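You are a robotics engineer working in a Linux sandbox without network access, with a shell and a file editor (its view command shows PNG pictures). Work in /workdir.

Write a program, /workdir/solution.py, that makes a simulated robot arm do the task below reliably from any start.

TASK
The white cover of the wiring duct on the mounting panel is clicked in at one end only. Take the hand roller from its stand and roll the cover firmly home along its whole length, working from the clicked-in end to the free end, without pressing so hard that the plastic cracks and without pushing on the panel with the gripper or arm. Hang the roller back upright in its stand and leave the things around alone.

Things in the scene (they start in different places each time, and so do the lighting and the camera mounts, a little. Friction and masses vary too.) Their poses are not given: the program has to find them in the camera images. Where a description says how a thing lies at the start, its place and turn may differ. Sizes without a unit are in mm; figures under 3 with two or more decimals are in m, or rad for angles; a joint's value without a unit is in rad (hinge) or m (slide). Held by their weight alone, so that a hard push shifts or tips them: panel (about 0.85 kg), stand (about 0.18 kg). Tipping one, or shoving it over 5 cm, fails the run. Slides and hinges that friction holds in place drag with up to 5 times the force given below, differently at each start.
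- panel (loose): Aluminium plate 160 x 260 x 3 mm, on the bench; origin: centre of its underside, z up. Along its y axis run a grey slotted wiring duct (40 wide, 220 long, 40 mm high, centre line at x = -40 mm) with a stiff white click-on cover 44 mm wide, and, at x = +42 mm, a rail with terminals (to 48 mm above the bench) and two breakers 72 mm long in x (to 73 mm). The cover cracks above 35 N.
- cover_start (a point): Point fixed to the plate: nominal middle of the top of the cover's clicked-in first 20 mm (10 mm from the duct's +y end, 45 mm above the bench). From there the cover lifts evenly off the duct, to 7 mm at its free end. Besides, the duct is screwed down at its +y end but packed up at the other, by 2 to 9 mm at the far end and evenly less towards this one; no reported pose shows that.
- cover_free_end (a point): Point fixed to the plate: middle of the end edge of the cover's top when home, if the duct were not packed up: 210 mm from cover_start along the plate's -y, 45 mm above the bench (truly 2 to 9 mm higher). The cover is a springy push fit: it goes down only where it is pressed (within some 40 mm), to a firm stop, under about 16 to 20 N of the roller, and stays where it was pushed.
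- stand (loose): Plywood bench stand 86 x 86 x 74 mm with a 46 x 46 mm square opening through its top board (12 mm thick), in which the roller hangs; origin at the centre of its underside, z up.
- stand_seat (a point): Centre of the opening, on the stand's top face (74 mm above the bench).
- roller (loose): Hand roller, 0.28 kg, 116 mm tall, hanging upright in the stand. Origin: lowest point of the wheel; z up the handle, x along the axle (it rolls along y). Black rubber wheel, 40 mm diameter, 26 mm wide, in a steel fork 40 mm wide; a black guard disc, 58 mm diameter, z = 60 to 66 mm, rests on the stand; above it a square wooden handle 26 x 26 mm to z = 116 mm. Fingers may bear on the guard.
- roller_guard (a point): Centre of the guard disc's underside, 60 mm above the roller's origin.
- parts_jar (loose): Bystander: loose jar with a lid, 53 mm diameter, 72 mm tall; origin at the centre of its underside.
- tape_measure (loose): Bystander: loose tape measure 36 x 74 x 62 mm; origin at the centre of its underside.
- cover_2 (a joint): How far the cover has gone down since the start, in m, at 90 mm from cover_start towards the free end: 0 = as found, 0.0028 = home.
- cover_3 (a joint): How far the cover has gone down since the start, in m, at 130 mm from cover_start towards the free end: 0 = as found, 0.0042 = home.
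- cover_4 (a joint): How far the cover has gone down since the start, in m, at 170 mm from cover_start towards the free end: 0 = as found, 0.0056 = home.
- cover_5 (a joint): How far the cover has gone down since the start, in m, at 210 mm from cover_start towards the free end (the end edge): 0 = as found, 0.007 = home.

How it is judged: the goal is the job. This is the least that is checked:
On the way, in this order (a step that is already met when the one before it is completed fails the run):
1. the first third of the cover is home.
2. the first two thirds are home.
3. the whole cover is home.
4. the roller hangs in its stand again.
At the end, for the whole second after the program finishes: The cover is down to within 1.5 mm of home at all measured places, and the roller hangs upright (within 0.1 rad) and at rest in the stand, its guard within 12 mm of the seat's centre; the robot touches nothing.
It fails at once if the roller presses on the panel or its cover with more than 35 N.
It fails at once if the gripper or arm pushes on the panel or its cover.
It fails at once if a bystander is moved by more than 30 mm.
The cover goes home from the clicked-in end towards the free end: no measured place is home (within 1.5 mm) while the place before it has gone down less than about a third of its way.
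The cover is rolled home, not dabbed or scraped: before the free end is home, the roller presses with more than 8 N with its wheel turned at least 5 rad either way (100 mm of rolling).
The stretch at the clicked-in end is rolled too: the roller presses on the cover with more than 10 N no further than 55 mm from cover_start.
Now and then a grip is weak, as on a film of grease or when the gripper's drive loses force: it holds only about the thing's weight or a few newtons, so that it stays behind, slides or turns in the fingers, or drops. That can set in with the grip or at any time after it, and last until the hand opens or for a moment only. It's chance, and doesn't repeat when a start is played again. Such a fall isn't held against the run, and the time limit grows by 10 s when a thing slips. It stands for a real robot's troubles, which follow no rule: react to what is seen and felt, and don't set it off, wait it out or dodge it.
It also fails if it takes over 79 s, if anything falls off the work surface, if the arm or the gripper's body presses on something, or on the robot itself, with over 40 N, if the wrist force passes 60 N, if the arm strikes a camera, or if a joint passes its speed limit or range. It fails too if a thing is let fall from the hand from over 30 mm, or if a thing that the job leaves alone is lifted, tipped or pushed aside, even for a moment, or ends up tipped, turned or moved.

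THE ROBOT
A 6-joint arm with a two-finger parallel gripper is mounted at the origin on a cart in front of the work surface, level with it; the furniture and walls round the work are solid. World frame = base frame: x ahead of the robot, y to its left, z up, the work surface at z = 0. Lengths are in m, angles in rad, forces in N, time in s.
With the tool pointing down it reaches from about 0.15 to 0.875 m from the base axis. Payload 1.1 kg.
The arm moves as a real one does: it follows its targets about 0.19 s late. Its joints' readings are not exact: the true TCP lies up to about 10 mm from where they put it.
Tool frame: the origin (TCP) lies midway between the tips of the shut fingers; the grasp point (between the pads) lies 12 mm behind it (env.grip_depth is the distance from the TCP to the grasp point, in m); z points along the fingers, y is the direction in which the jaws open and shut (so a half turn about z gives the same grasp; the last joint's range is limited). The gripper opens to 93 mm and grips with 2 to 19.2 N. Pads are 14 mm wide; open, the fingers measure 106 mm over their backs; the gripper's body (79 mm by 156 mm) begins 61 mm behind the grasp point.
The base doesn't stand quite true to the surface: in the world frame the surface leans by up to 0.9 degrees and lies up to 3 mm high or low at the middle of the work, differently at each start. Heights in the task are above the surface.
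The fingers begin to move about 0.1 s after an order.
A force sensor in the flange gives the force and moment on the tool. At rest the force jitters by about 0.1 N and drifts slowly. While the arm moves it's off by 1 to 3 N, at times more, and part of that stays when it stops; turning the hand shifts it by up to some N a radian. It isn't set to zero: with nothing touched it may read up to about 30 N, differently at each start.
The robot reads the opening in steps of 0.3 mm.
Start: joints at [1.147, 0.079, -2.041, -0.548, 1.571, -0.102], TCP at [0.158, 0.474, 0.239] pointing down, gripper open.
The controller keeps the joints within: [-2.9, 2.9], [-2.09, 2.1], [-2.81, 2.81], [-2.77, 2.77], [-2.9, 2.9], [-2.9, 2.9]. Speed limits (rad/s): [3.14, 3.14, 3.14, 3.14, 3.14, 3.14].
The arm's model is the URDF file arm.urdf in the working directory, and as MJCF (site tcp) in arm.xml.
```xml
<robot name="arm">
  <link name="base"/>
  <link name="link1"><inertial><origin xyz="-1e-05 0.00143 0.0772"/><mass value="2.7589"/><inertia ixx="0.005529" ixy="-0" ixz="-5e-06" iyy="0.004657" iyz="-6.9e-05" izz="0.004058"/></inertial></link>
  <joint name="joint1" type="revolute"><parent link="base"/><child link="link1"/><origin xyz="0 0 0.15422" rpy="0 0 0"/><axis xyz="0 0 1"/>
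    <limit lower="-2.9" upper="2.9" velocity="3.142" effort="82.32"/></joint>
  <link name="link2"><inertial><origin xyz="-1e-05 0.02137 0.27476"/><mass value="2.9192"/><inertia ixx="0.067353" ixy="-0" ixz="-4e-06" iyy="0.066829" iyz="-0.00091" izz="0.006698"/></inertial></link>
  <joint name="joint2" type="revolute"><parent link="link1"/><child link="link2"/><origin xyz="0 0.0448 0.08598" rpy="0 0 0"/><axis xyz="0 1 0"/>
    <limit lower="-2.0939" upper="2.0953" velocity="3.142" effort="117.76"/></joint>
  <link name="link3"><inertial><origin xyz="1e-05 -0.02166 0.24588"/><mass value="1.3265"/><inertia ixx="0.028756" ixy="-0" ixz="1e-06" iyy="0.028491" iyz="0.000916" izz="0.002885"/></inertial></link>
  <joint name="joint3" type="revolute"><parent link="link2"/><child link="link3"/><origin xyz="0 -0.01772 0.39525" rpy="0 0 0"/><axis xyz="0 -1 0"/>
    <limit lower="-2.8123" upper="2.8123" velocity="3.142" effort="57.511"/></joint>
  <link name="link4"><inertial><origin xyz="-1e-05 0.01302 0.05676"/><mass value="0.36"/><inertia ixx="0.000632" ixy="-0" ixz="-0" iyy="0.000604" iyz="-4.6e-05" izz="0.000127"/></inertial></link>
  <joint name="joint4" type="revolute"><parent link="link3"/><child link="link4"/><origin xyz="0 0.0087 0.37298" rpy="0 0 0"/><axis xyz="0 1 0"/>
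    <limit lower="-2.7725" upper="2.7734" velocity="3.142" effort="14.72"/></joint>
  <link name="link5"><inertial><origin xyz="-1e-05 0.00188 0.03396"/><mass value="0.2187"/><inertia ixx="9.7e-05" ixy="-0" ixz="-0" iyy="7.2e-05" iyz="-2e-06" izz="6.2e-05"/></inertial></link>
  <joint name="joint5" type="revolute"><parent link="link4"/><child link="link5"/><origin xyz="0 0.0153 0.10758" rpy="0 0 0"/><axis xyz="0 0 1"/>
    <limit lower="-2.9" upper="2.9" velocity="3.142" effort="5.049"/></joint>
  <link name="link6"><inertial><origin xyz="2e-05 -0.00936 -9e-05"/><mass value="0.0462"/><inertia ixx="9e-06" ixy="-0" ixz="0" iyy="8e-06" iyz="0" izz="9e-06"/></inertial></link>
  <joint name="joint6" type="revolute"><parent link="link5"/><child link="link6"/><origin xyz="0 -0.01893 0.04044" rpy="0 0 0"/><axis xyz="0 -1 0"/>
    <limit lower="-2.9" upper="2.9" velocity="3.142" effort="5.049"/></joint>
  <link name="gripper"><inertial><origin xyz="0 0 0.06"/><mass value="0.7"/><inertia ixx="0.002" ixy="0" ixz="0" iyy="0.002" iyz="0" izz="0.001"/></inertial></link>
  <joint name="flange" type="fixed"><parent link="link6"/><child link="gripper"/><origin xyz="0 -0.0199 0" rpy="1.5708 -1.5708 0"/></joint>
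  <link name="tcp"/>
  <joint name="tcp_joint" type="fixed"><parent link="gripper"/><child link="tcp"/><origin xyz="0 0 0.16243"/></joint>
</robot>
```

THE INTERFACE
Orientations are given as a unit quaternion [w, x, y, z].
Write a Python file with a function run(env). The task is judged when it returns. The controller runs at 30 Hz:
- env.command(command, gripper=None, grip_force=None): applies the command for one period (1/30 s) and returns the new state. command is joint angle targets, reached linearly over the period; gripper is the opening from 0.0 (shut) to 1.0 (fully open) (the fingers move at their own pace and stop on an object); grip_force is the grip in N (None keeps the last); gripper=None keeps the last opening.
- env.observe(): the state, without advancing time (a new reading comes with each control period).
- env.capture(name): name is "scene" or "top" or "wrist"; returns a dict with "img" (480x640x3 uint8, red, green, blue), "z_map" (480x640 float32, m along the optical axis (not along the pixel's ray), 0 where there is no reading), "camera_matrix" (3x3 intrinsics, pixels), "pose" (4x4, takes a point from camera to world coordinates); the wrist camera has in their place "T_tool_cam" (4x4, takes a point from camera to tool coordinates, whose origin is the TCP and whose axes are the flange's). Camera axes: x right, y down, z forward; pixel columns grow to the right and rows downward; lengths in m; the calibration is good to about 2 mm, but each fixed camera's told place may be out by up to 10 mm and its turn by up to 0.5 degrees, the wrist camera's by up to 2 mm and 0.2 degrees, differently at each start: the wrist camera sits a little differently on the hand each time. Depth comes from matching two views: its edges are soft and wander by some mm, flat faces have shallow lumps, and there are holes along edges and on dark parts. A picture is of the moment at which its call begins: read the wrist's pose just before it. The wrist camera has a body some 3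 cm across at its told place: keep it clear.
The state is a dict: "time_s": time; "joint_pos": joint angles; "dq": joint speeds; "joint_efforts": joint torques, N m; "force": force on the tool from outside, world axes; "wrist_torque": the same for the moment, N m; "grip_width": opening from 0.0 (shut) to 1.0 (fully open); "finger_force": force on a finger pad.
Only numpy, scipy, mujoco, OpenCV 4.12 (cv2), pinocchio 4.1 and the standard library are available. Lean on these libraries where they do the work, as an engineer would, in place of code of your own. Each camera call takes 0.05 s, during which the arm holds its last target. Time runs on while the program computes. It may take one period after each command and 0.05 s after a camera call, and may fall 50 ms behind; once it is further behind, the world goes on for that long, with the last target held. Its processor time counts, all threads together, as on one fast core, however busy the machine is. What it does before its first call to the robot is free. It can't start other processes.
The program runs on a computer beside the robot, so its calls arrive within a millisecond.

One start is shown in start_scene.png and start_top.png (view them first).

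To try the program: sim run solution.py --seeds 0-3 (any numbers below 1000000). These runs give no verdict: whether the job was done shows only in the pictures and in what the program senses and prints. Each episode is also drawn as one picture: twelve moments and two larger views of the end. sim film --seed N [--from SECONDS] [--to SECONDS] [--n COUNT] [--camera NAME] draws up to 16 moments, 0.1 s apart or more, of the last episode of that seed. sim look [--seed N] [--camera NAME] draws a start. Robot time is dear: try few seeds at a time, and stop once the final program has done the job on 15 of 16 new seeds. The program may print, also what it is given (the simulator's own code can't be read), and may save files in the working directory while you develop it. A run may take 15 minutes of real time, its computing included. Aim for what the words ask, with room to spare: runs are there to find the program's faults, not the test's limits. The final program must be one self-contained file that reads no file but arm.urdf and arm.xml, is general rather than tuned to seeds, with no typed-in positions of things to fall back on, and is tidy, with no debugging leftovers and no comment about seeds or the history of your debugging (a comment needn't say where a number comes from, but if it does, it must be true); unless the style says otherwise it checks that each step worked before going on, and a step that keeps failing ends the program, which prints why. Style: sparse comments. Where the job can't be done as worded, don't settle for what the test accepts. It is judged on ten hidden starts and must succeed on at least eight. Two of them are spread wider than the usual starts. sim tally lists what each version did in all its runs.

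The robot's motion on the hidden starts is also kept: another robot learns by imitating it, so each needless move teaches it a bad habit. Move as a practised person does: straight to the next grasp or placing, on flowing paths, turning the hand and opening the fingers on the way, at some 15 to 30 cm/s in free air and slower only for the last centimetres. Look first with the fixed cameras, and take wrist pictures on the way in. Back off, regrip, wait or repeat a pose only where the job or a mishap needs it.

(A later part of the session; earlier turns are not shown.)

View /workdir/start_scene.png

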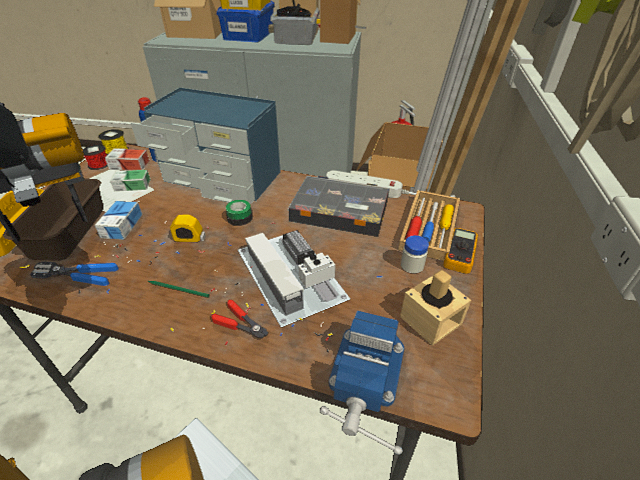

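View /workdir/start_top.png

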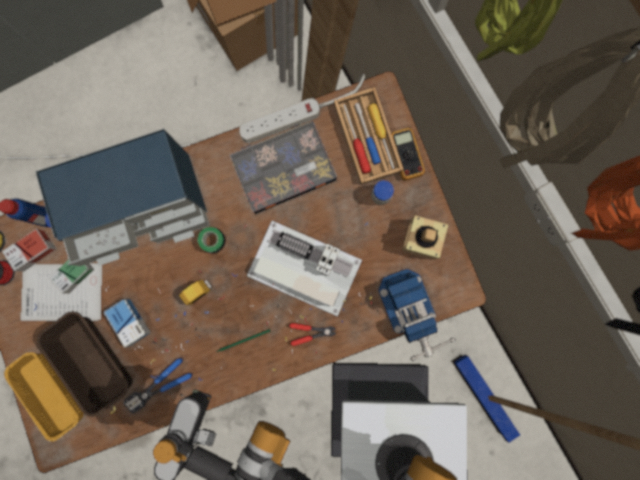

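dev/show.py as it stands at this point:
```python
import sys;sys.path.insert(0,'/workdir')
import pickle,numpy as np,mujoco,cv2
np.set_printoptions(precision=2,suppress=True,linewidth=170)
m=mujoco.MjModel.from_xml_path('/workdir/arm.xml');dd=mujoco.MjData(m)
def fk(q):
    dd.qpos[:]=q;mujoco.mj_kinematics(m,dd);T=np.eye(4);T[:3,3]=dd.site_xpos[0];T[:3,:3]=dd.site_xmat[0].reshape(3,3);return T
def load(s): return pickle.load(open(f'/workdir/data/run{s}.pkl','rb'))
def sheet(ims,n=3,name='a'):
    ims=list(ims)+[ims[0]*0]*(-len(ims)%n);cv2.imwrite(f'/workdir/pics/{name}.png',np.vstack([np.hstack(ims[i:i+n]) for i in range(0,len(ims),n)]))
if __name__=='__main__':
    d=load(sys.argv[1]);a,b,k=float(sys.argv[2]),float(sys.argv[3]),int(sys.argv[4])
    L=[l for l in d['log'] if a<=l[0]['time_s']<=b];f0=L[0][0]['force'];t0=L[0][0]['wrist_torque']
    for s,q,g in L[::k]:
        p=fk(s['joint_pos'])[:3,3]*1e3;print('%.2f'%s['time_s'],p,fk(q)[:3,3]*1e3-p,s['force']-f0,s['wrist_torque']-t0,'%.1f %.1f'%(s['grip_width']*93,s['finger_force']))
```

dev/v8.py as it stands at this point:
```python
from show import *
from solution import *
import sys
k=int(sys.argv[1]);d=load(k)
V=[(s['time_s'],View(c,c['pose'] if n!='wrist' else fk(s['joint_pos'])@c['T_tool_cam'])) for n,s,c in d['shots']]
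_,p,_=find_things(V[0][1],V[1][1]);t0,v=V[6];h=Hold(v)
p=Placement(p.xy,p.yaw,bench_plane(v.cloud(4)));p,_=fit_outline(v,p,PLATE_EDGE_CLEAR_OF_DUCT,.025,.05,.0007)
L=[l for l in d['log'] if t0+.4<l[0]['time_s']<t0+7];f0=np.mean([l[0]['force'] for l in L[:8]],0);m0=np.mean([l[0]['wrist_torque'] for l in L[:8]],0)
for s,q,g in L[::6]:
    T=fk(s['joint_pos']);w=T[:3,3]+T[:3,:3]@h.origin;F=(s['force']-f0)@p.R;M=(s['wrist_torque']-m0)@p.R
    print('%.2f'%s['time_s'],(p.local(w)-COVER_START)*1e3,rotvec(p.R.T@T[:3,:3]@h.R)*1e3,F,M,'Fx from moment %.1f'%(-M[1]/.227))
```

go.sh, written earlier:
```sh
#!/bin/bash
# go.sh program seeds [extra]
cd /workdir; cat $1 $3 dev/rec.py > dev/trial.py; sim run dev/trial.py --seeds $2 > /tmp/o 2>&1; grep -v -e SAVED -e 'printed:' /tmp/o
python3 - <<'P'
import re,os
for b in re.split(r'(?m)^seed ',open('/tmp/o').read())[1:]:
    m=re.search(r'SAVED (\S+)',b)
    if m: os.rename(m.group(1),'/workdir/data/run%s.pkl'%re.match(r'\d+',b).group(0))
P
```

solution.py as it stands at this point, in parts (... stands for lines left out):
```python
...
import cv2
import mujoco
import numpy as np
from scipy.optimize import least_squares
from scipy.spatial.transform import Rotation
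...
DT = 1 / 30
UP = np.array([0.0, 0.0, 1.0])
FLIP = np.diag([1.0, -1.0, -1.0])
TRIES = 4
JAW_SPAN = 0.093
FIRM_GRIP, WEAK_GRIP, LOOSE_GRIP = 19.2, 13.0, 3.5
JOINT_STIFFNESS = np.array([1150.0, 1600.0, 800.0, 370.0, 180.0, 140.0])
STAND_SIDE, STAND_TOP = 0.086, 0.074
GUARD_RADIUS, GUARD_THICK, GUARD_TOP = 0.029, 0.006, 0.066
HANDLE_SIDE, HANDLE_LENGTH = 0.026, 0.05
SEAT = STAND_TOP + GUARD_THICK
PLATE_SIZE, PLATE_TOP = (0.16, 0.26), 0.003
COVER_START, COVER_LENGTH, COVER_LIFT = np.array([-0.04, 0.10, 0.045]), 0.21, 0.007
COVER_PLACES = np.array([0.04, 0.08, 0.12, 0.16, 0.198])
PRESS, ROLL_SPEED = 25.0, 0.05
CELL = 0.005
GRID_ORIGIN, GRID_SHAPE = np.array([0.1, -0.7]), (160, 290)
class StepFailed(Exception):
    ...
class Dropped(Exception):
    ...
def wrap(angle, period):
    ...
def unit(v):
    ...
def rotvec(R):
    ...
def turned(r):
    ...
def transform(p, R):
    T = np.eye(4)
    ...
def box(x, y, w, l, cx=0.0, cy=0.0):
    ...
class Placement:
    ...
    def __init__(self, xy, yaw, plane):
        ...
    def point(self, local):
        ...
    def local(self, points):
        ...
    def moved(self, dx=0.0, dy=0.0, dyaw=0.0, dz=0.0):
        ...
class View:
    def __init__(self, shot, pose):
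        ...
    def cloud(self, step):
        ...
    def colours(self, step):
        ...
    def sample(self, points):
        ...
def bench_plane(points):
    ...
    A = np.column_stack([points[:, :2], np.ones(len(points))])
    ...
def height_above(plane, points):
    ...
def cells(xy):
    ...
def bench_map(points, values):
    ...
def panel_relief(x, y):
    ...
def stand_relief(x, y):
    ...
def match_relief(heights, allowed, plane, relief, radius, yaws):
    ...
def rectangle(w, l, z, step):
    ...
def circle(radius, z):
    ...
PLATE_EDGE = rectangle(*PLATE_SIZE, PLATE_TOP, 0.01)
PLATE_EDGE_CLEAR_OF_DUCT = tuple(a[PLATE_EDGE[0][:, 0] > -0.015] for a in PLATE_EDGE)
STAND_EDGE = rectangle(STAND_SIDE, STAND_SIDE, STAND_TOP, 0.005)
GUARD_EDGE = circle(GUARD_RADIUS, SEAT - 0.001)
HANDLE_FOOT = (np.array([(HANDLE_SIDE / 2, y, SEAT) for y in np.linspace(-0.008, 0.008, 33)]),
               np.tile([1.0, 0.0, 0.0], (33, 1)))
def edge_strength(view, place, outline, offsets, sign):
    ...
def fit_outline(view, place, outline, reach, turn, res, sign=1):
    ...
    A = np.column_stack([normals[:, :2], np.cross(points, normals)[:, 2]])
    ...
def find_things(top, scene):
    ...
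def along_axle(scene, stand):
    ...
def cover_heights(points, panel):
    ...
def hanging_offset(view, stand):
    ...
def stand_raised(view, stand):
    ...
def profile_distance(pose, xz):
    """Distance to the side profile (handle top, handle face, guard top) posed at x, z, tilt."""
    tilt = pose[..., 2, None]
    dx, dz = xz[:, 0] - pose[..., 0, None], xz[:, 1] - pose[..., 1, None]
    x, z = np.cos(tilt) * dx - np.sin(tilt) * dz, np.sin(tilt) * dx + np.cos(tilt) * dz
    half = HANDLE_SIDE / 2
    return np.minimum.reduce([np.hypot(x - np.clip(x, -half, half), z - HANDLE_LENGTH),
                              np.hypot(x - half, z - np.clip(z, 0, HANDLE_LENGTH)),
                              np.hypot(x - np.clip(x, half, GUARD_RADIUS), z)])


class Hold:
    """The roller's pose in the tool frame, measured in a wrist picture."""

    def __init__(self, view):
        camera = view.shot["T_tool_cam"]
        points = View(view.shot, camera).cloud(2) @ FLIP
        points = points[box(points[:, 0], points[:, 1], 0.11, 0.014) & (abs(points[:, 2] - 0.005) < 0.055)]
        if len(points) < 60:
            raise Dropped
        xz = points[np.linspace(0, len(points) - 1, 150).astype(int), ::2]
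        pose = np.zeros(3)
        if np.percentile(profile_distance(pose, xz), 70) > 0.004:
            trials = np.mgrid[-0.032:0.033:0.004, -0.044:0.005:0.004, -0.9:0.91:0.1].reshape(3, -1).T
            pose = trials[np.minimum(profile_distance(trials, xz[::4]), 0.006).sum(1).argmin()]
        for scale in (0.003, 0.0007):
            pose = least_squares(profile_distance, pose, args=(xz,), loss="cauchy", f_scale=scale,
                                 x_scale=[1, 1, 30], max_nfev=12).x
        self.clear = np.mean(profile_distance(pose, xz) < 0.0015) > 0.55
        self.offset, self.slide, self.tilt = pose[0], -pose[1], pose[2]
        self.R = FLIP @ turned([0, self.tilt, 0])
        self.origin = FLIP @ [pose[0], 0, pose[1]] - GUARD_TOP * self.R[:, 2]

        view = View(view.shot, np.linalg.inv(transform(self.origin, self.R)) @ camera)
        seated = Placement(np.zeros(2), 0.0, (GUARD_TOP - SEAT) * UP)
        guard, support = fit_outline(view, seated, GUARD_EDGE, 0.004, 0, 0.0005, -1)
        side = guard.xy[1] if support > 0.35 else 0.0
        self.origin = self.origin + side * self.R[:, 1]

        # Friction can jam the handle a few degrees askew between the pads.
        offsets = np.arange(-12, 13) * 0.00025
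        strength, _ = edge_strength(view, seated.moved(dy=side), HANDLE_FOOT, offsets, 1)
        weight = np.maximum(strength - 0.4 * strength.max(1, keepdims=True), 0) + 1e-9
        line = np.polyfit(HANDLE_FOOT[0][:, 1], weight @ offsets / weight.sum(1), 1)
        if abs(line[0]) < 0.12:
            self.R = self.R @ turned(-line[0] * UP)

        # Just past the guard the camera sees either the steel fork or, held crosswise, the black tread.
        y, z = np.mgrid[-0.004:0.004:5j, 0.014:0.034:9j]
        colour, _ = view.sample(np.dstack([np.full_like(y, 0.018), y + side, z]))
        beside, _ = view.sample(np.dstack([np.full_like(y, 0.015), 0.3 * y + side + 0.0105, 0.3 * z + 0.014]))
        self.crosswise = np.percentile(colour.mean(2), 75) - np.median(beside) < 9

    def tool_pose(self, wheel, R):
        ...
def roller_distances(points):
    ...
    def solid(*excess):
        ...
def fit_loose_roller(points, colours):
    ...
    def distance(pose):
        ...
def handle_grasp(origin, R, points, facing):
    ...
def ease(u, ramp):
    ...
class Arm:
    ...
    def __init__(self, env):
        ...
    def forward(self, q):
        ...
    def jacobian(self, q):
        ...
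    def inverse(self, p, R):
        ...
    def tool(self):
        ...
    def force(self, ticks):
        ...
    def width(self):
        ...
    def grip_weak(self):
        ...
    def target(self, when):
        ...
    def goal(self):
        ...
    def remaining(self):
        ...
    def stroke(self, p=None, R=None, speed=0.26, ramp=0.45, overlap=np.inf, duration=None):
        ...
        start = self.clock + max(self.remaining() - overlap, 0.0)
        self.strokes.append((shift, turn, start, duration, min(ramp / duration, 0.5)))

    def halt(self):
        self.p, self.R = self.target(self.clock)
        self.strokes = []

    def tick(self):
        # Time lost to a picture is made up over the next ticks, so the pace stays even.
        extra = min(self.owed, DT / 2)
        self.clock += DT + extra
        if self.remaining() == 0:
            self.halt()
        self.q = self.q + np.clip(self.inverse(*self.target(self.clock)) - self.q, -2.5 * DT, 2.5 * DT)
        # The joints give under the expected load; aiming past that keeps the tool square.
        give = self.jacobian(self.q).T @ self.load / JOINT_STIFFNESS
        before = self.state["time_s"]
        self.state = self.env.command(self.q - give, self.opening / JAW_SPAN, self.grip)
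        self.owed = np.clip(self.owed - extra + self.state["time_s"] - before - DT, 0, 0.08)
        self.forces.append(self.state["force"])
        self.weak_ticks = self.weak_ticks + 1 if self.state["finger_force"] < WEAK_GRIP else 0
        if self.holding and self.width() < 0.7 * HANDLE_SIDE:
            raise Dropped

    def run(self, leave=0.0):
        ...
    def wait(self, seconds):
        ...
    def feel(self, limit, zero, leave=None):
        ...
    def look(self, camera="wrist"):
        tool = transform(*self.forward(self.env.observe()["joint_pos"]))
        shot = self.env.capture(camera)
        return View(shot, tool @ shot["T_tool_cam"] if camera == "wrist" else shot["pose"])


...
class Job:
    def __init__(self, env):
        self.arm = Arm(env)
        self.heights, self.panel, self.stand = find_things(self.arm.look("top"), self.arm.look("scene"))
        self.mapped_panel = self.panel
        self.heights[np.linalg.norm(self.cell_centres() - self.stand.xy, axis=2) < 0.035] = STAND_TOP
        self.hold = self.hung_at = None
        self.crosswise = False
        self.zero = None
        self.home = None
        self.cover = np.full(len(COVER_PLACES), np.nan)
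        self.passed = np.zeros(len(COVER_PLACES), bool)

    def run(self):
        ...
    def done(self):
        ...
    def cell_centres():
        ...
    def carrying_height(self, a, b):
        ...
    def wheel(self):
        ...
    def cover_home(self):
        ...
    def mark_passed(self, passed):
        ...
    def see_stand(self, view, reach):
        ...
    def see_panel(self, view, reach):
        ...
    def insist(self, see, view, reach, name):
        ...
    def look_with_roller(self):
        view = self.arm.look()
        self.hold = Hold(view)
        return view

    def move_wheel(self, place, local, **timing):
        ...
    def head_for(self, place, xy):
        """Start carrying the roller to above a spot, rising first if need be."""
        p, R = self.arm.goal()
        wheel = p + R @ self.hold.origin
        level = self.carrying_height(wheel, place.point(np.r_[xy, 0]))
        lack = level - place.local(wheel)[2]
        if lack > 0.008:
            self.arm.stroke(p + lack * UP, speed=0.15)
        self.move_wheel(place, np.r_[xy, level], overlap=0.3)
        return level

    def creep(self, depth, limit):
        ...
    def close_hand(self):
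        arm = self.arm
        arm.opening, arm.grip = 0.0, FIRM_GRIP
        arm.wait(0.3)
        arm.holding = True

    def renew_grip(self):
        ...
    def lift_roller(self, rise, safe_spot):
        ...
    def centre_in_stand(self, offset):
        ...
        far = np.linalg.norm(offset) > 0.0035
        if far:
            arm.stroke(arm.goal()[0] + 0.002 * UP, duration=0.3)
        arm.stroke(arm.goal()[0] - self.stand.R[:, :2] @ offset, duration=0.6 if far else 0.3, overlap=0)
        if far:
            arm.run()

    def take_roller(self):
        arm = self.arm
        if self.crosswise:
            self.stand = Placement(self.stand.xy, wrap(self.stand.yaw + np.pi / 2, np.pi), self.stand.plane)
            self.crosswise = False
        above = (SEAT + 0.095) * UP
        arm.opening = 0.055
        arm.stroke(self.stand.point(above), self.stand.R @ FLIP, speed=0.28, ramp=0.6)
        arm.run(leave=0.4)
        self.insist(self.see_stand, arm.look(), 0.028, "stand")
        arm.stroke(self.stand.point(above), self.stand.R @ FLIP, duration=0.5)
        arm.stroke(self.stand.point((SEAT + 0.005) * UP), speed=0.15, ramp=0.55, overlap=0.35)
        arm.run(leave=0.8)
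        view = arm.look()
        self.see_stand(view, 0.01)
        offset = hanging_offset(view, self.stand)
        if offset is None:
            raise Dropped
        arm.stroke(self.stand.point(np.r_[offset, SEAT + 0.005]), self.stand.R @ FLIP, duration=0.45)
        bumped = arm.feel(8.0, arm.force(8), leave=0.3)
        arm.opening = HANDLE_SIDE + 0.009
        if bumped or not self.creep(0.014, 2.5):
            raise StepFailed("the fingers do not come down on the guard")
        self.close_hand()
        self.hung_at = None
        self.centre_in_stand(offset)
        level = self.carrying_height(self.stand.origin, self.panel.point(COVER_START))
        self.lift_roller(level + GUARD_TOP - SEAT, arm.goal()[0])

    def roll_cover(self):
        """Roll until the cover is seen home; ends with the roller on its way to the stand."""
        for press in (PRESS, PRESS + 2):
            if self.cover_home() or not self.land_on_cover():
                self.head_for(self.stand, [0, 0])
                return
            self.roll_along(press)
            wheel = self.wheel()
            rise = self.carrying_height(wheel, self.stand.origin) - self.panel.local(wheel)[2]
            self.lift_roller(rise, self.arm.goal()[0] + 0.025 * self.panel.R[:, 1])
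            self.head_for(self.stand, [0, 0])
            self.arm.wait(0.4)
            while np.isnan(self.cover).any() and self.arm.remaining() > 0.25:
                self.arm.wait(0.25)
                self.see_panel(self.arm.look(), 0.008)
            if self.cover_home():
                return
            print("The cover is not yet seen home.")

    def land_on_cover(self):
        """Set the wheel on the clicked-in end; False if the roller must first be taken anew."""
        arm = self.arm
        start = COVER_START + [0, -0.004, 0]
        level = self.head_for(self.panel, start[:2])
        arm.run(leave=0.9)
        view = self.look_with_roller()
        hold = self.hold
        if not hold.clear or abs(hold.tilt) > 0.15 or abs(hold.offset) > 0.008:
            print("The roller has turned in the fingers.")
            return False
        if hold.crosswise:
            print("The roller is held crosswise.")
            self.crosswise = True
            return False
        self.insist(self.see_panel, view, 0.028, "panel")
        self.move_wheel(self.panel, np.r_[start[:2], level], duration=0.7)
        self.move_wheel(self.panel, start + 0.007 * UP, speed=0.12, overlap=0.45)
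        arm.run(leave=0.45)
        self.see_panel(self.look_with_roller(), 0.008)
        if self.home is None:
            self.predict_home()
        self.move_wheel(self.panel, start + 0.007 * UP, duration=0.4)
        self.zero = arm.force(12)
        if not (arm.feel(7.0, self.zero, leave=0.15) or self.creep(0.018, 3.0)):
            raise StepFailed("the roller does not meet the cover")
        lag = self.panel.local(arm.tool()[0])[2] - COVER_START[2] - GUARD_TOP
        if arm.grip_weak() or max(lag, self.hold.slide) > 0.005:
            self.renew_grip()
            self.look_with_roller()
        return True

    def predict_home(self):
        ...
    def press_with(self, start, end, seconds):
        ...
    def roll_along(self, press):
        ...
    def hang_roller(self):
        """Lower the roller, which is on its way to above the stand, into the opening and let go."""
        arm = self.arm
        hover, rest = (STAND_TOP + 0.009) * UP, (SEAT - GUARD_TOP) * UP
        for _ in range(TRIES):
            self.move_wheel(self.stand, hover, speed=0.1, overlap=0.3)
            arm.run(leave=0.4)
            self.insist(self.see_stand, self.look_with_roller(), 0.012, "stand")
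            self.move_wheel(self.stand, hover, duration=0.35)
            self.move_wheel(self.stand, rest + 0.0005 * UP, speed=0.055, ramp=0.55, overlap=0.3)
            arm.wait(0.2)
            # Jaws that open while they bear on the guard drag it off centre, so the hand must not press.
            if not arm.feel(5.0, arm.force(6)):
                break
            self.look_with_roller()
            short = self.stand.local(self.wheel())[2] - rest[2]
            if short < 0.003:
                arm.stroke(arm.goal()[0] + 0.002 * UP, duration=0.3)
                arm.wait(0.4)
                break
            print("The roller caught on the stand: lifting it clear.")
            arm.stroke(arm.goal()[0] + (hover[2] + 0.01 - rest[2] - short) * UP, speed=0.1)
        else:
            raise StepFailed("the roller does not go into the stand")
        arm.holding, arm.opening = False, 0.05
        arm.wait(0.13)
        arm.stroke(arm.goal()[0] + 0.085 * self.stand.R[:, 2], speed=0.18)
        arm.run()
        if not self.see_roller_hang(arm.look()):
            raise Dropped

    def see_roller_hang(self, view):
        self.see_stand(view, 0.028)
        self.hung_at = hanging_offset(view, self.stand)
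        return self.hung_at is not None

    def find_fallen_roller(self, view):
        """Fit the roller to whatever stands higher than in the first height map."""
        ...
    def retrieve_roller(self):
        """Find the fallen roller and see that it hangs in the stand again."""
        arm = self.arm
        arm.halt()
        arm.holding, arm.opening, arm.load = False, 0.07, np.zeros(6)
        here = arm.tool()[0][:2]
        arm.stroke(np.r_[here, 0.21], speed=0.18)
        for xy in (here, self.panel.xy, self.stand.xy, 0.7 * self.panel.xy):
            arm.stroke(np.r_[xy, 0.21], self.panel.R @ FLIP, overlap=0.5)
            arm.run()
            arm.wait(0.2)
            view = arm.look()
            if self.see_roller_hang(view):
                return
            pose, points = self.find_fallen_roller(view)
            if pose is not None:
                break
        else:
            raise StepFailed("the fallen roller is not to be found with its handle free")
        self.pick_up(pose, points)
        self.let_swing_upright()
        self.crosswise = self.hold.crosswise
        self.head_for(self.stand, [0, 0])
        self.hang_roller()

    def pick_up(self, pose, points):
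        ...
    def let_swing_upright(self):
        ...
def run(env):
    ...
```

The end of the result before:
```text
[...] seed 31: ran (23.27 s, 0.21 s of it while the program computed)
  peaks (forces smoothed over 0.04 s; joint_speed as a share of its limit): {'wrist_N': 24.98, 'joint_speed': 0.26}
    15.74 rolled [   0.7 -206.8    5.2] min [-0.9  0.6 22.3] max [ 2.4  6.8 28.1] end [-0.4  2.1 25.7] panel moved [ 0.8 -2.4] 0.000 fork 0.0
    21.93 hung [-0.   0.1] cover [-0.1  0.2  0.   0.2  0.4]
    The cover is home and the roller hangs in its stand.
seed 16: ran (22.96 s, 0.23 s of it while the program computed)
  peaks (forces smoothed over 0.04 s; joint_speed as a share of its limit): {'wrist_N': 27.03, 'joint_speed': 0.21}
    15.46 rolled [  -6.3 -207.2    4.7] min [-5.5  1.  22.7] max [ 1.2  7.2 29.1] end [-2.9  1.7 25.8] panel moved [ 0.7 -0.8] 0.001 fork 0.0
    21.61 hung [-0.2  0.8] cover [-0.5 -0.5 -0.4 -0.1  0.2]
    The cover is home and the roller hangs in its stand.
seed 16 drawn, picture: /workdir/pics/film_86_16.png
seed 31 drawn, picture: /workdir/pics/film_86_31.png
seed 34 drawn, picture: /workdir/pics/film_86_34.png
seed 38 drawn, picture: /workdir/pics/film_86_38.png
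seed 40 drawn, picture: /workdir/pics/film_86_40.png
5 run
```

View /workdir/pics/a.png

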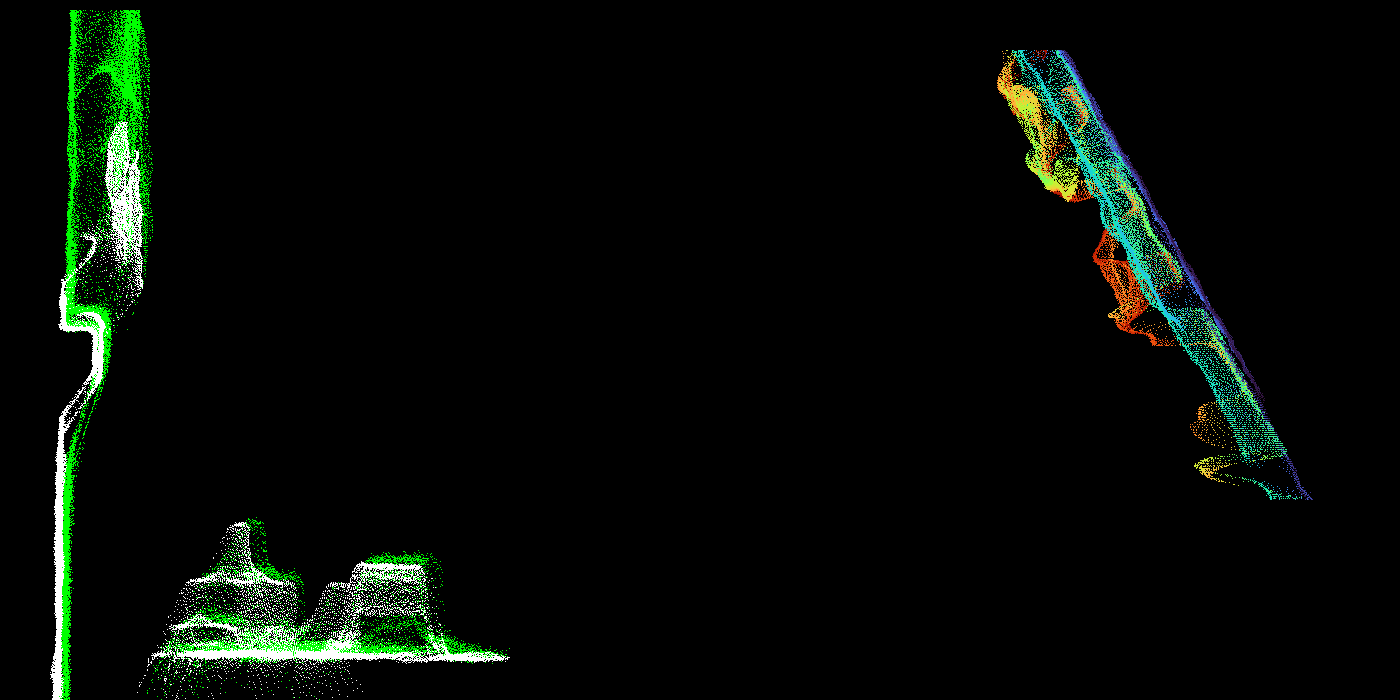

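```bash
cd /workdir/dev; cat > v12.py <<'E'
from show import *
from solution import *
for k in (16,38,40,34,31):
    print(k,np.array([rotvec(FLIP@Hold(View(c,None)).R)[2]*1e3 for n,s,c in load(k)['shots'][4:] if abs(s['grip_width']*93-26)<2]).round())
o=[]
for k in list(range(12))+list(range(15,51)):
    d=pickle.load(open(f'../data/start{k}.pkl','rb'));top=View(d['top'],d['top']['pose']);sc=View(d['scene'],d['scene']['pose'])
    H,p,s=find_things(top,sc);P=top.cloud(1);l=s.local(P);l=l[(l[:,2]>.16)&(l[:,2]<.345)&(P[:,0]>.3)]
    cam=np.sort(np.hypot(l[:,0]-.082,l[:,1]+.018))[8]-.018;body=np.sort(np.hypot(np.maximum(abs(l[:,0])-.04,0),np.maximum(abs(l[:,1])-.078,0)))[8]
    o.append((cam*1e3,body*1e3))
print(np.sort(np.array(o),0)[:8].T.round())
L=load(38)['log'];t=np.array([l[0]['time_s'] for l in L]);P=np.array([fk(l[0]['joint_pos'])[:3,3] for l in L]);C=np.array([fk(l[1])[:3,3] for l in L])
im=np.zeros((500,1600,3),np.uint8)
for X,col in ((C,(90,90,90)),(P,(255,255,255))):
    v=np.linalg.norm(np.diff(X,axis=0),axis=1)/np.diff(t);cv2.polylines(im,[np.c_[t[1:]*72,490-v*1200].astype(np.int32)],0,col)
cv2.polylines(im,[np.c_[t*72,490-P[:,2]*2000].astype(np.int32)],0,(0,255,0))
for y in (.1,.2,.3):cv2.line(im,(0,int(490-y*1200)),(1600,int(490-y*1200)),(60,30,30))
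cv2.imwrite('../pics/a.png',im)
E
python3 v12.py; python3 v8.py 16 | cut -c1-100
```

View /workdir/pics/a.png

```text
16 [-49. -15.  27. -35. -22. -23. -27. -30. -39.]
38 [38. 22. 27. 37. 42. 39. 29. 39. 39. 23.]
40 [15. 25. -1. -7. 15. -3. 45. 23. 17. 15.]
34 [35. 42. 39. 29. 34. 15. 17. 34. 35.]
31 [ 7. 17. 10. 24. 16. 19. 19.  9.  8.]
[[40. 45. 51. 55. 57. 63. 68. 70.]
 [37. 55. 61. 62. 66. 67. 68. 72.]]
8.91 [ 0.98 -7.07 12.54] [-2.49 -1.28 14.86] [ 0.11 -0.68 -0.09] [-0.   -0.    0.01] Fx from moment 
9.11 [ 0.34 -5.46  7.36] [ 0.11 -0.76  2.54] [-0.11  0.22  0.38] [0.01 0.   0.01] Fx from moment -0.
9.31 [ 0.12 -5.26  4.58] [ 0.49 -0.61  0.58] [ 0.11 -0.11  0.64] [ 0.   -0.02 -0.  ] Fx from moment 
9.51 [-0.01 -5.31  1.74] [ 0.24 -0.3   0.38] [-0.21  0.09  0.58] [-0.01  0.03 -0.  ] Fx from moment 
9.71 [-0.07 -5.35 -0.96] [ 0.12 -0.19  0.38] [-0.9   0.31  0.44] [-0.01  0.03 -0.02] Fx from moment 
9.91 [ 0.25 -4.11 -1.81] [ 3.65 -1.66  0.79] [-1.4   0.18  7.06] [ 0.03  0.32 -0.01] Fx from moment 
10.11 [-0.11 -4.5  -1.97] [ 2.02 -0.28  0.83] [-1.16  0.77 13.03] [ 0.16  0.14 -0.  ] Fx from moment
10.31 [-0.35 -4.88 -2.15] [1.04 0.23 0.82] [-0.51  1.38 20.78] [ 0.26  0.01 -0.01] Fx from moment -0
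10.51 [-0.45 -5.06 -2.25] [0.95 0.15 1.38] [ 0.18  1.96 25.92] [ 0.33 -0.07 -0.02] Fx from moment 0.
10.71 [-0.62 -8.19 -2.2 ] [ 0.77 -0.4   3.61] [ 1.24  1.6  26.33] [ 0.21 -0.12 -0.02] Fx from moment
10.91 [ -1.11 -15.63  -2.35] [-0.1   1.04  5.22] [-0.87  2.94 25.38] [ 0.44  0.04 -0.  ] Fx from mom
11.11 [ -1.55 -24.77  -2.03] [0.34 2.02 7.7 ] [-1.71  2.14 24.44] [0.5  0.18 0.01] Fx from moment -0
11.31 [ -1.98 -34.3   -1.68] [ 1.34  2.87 11.2 ] [-1.11  3.01 24.4 ] [ 0.56  0.35 -0.01] Fx from mom
11.51 [ -2.66 -43.06  -1.21] [ 4.28  4.25 15.98] [-1.87  6.13 23.45] [ 1.17  0.4  -0.01] Fx from mom
11.71 [ -2.56 -53.83  -0.99] [ 2.62  3.97 19.72] [-3.27  2.1  26.66] [ 0.47  0.81 -0.05] Fx from mom
11.91 [ -3.02 -63.64  -0.65] [ 3.02  4.77 23.32] [-3.48  3.8  26.62] [ 0.63  0.85 -0.09] Fx from mom
12.16 [ -3.57 -73.91  -0.17] [ 4.15  5.12 28.83] [-4.15  5.21 24.9 ] [ 1.06  0.81 -0.05] Fx from mom
12.36 [ -4.02 -82.55   0.23] [ 5.6   5.18 37.16] [-3.83  5.88 24.5 ] [ 1.31  0.75 -0.02] Fx from mom
12.56 [ -3.72 -93.7    0.46] [ 2.87  4.35 43.24] [-4.6   2.3  27.64] [ 0.47  1.08 -0.03] Fx from mom
12.76 [  -4.   -103.72    0.82] [ 2.79  4.93 47.66] [-3.82  2.3  26.2 ] [0.61 1.04 0.01] Fx from mom
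12.96 [  -4.48 -112.63    1.35] [ 5.77  6.22 51.52] [-3.68  6.5  23.5 ] [1.4  0.86 0.03] Fx from mom
13.21 [  -4.4  -124.57    1.76] [ 6.17  5.96 55.42] [-3.98  5.1  25.61] [1.1  1.   0.03] Fx from mom
13.41 [  -3.97 -134.06    1.94] [ 3.3   4.   57.56] [-4.95  2.45 27.55] [0.48 1.17 0.02] Fx from mom
13.61 [  -4.24 -143.59    2.34] [ 3.79  4.6  59.12] [-4.4   4.01 26.01] [0.89 1.03 0.04] Fx from mom
13.81 [  -4.46 -152.58    2.83] [ 6.23  5.42 60.97] [-3.91  6.79 23.25] [1.47 0.88 0.01] Fx from mom
14.01 [  -4.23 -162.35    3.17] [ 6.9   5.12 62.76] [-4.71  6.34 24.52] [1.38 1.03 0.05] Fx from mom
14.21 [  -3.61 -173.69    3.42] [ 3.63  3.83 62.48] [-5.36  2.57 29.1 ] [0.46 1.34 0.03] Fx from mom
14.46 [  -4.04 -183.49    3.94] [ 6.61  4.22 62.8 ] [-4.36  6.75 23.87] [1.43 0.96 0.03] Fx from mom
14.66 [  -3.97 -192.03    4.26] [ 7.82  3.39 65.3 ] [-4.37  6.7  24.43] [1.52 0.96 0.02] Fx from mom
14.86 [  -3.79 -199.54    4.52] [ 8.06  2.76 67.17] [-4.18  5.81 25.88] [1.33 0.96 0.04] Fx from mom
15.06 [  -3.77 -204.6     4.7 ] [ 7.44  2.3  67.65] [-3.7   5.2  26.03] [1.14 0.89 0.06] Fx from mom
15.26 [  -3.66 -207.64    4.79] [ 4.68  1.16 67.29] [-3.63  2.85 26.76] [0.64 0.87 0.08] Fx from mom
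15.46 [  -3.77 -208.91    4.86] [ 2.76  0.35 66.7 ] [-3.09  1.76 25.61] [0.39 0.72 0.08] Fx from mom
```

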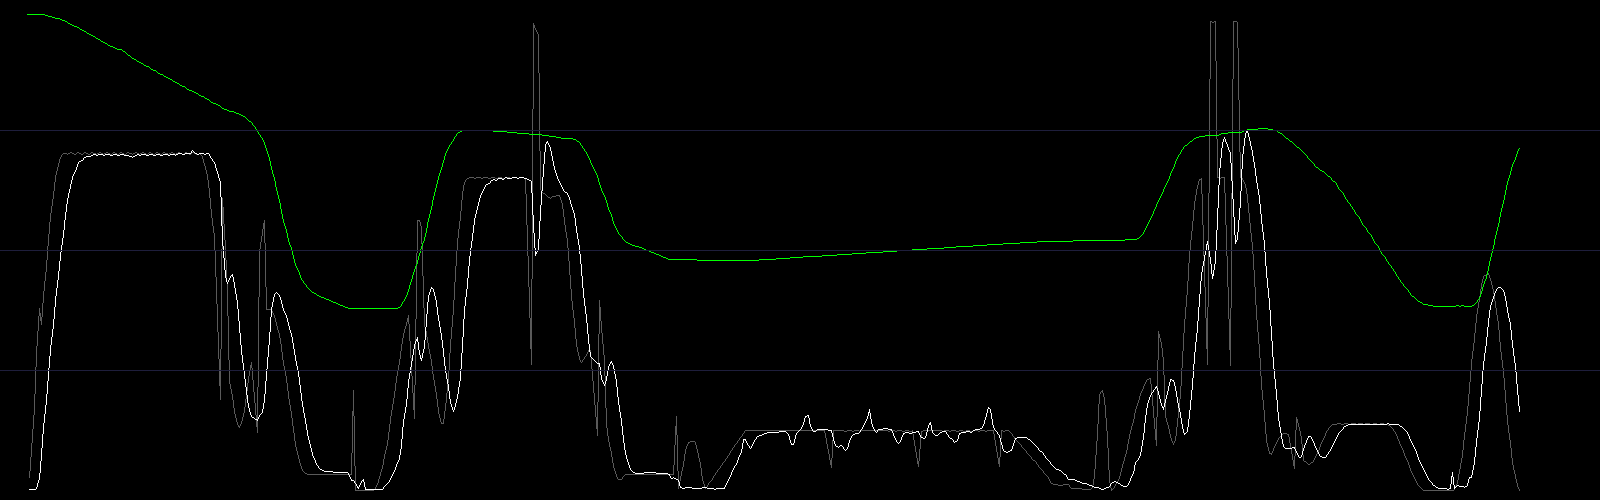

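```bash
cd /workdir; python3 - <<'E'
s=open('solution.py').read()
def rep(a,b):
    global s
    assert s.count(a)==1,(s.count(a),a); s=s.replace(a,b)
def between(a,b,new):
    global s
    i=s.index(a);j=s.index(b,i);s=s[:i]+new+s[j:]
rep('''    """The roller's pose in the tool frame, measured in a wrist picture."""

    def __init__(self, view):''','''    """The roller's pose in the tool frame, from a wrist picture and the twists seen earlier in this grip."""

    def __init__(self, view, twists):''')
rep('''        if abs(line[0]) < 0.12:
            self.R = self.R @ turned(-line[0] * UP)
''','''        self.twists = twists + [-line[0]] if abs(line[0]) < 0.12 else twists
        self.R = self.R @ turned(np.median(self.twists or [0.0]) * UP)
''')
rep('''        self.hold = Hold(view)
''','''        self.hold = Hold(view, self.twists)
        self.twists = self.hold.twists
''')
rep('''        arm.holding = True
''','''        arm.holding, self.twists = True, []
''')
rep('''        self.crosswise = False
        self.zero''','''        self.twists, self.crosswise = [], False
        self.zero''')
between("    def take_roller","    def roll_cover",'''    def take_roller(self):
        if self.crosswise:
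            self.stand = Placement(self.stand.xy, wrap(self.stand.yaw + np.pi / 2, np.pi), self.stand.plane)
            self.crosswise = False
        if not any(self.reach_onto_guard() for _ in range(TRIES)):
            raise StepFailed("the fingers do not come down on the guard")
        self.close_hand()
        self.centre_in_stand(self.hung_at)
        self.hung_at = None
        level = self.carrying_height(self.stand.origin, self.panel.point(COVER_START))
        self.lift_roller(level + GUARD_TOP - SEAT, self.arm.goal()[0])

    def reach_onto_guard(self):
        """Bring the fingers down either side of the handle; True if their tips then rest on the guard."""
        arm = self.arm
        above = (SEAT + 0.095) * UP
        arm.opening = 0.055
        arm.stroke(self.stand.point(above), self.stand.R @ FLIP, speed=0.28, ramp=0.6)
        arm.run(leave=0.45)
        self.insist(self.see_stand, arm.look(), 0.03, "stand")
        arm.stroke(self.stand.point(above), self.stand.R @ FLIP, duration=0.5)
        arm.stroke(self.stand.point((SEAT + 0.005) * UP), speed=0.15, ramp=0.55, overlap=0.45)
        arm.run(leave=0.75)
        if not self.see_roller_hang(arm.look(), 0.01):
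            raise Dropped
        arm.stroke(self.stand.point(np.r_[self.hung_at, SEAT + 0.005]), self.stand.R @ FLIP, duration=0.45)
        if arm.feel(8.0, arm.force(8), leave=0.3):
            return False
        arm.opening = HANDLE_SIDE + 0.009
        return self.creep(0.014, 2.5)

''')
rep('''    def see_roller_hang(self, view):
        self.see_stand(view, 0.028)''','''    def see_roller_hang(self, view, reach):
        self.see_stand(view, reach)''')
rep("self.see_roller_hang(arm.look()):","self.see_roller_hang(arm.look(), 0.01):")
rep("self.see_roller_hang(view):","self.see_roller_hang(view, 0.028):")
rep("np.r_[xy, level], overlap=0.3)","np.r_[xy, level], overlap=0.45)")
rep("        arm.run(leave=0.9)\n","        arm.run(leave=0.5)\n")
rep("np.r_[start[:2], level], duration=0.7)","np.r_[start[:2], level], duration=0.55)")
rep("hover, speed=0.1, overlap=0.3)","hover, speed=0.1, overlap=0.45)")
rep("speed=0.055, ramp=0.55, overlap=0.3","speed=0.065, ramp=0.55, overlap=0.35")
rep("            self.arm.wait(0.4)\n            while np.isnan","            self.arm.wait(0.45)\n            while np.isnan")
rep('''        tool = transform(*self.forward(self.env''','''        if self.remaining() > 0.1:
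            self.tick(lead=DT / 2)
        tool = transform(*self.forward(self.env''')
rep('''    def tick(self):
        # Time lost to a picture is made up over the next ticks, so the pace stays even.
        extra = min(self.owed, DT / 2)
''','''    def tick(self, lead=0.0):
        # Time lost to a picture is made up just before and after it, so the pace stays even.
        extra = max(lead, min(self.owed, DT / 4))
''')
rep("- before - DT, 0, 0.08)","- before - DT, -DT, 0.06)")
open('solution.py','w').write(s)
E
sed -i 's/Hold(View(c,None))/Hold(View(c,None),[])/; s/Hold(v)/Hold(v,[])/' dev/v*.py
dev/go.sh solution.py 100-107 "dev/dbg.py" | grep -v drawn
```

```text
seed 100: ran (21.87 s, 0.22 s of it while the program computed)
  peaks (forces smoothed over 0.04 s; joint_speed as a share of its limit): {'wrist_N': 25.34, 'joint_speed': 0.21}
    15.23 rolled [   0.8 -208.2    7.8] min [-1.2 -0.2 21.8] max [ 3.2  7.9 29.4] end [-0.  -0.2 24.9] panel moved [ 0.9 -3.5] -0.000 fork 0.0
    20.52 hung [ 0.7 -0.1] cover [-0.4 -0.3 -0.2 -0.2  0.1]
    The cover is home and the roller hangs in its stand.
seed 101: ran (21.76 s, 0.23 s of it while the program computed)
  peaks (forces smoothed over 0.04 s; joint_speed as a share of its limit): {'wrist_N': 27.23, 'joint_speed': 0.24}
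    14.93 rolled [   1.8 -206.5    3.3] min [-1.2  0.3 21.8] max [ 3.7  6.7 30. ] end [ 0.2  2.6 26.1] panel moved [ 0.3 -1.9] 0.000 fork 0.0
    20.41 hung [0.5 0.1] cover [-0.3 -0.3 -0.3  0.   0. ]
    The cover is home and the roller hangs in its stand.
seed 102: ran (21.08 s, 0.23 s of it while the program computed)
  peaks (forces smoothed over 0.04 s; joint_speed as a share of its limit): {'wrist_N': 26.91, 'joint_speed': 0.48}
    14.23 rolled [   1.1 -207.5    5.4] min [-1.6  0.7 21.5] max [ 2.5  7.3 30.1] end [-0.5  0.7 27.1] panel moved [ 0.2 -2.9] 0.000 fork 0.0
    19.73 hung [-0.1 -0.8] cover [-0.3 -0.5 -0.5 -0.3 -0.3]
    The cover is home and the roller hangs in its stand.
seed 103: ran (20.86 s, 0.23 s of it while the program computed)
  peaks (forces smoothed over 0.04 s; joint_speed as a share of its limit): {'wrist_N': 26.64, 'joint_speed': 0.21}
    14.29 rolled [   0.7 -207.9    7.2] min [-2.   0.7 21.6] max [ 1.8  7.5 28.1] end [ 1.2  0.7 22.6] panel moved [ 0.5 -2.7] -0.000 fork 0.0
    19.51 hung [ 0.6 -0.4] cover [-0.4 -0.5 -0.2 -0.  -0.1]
    The cover is home and the roller hangs in its stand.
seed 104: ran (21.11 s, 0.24 s of it while the program computed)
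  peaks (forces smoothed over 0.04 s; joint_speed as a share of its limit): {'wrist_N': 25.96, 'joint_speed': 0.2}
    14.57 rolled [   0.4 -206.6    3.7] min [-1.6  0.3 22.6] max [ 1.8  7.4 28.7] end [-0.2  3.  25.2] panel moved [ 0.5 -2.6] -0.000 fork 0.0
    19.76 hung [0.5 0.1] cover [-0.4 -0.4 -0.2 -0.   0.2]
    The cover is home and the roller hangs in its stand.
seed 105: ran (20.97 s, 0.23 s of it while the program computed)
  peaks (forces smoothed over 0.04 s; joint_speed as a share of its limit): {'wrist_N': 24.56, 'joint_speed': 0.2}
    14.47 rolled [-2.000e-01 -2.084e+02  3.900e+00] min [-1.2  0.6 23.6] max [ 1.3  6.8 27.8] end [ 0.3  0.9 24.9] panel moved [ 0.3 -2.9] 0.001 fork 0.0
    19.62 hung [0.7 0.6] cover [-0.3 -0.2 -0.1 -0.1 -0.1]
    The cover is home and the roller hangs in its stand.
seed 106: ran (48.01 s, 0.24 s of it while the program computed)
  peaks (forces smoothed over 0.04 s; joint_speed as a share of its limit): {'wrist_N': 7.22, 'joint_speed': 0.39}
    The roller is held crosswise.
    12.46 hung [0.1 0.1] cover None
    The roller is held crosswise.
    23.96 hung [-0.1  0.4] cover None
    The roller is held crosswise.
    35.12 hung [0.3 0.2] cover None
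    The roller is held crosswise.
    46.66 hung [-0.2  0.3] cover None
    Stopped: the cover is not home.
seed 107: ran (21.42 s, 0.22 s of it while the program computed)
  peaks (forces smoothed over 0.04 s; joint_speed as a share of its limit): {'wrist_N': 26.05, 'joint_speed': 0.22}
    14.72 rolled [  -0.9 -206.6    4.1] min [-2.6  1.  23.1] max [ 1.5  7.4 29.6] end [-0.2  3.8 25.6] panel moved [ 0.2 -2.3] 0.000 fork 0.0
    20.07 hung [0.1 0.7] cover [-0.1 -0.2 -0.2  0.  -0.2]
    The cover is home and the roller hangs in its stand.
8 run
```

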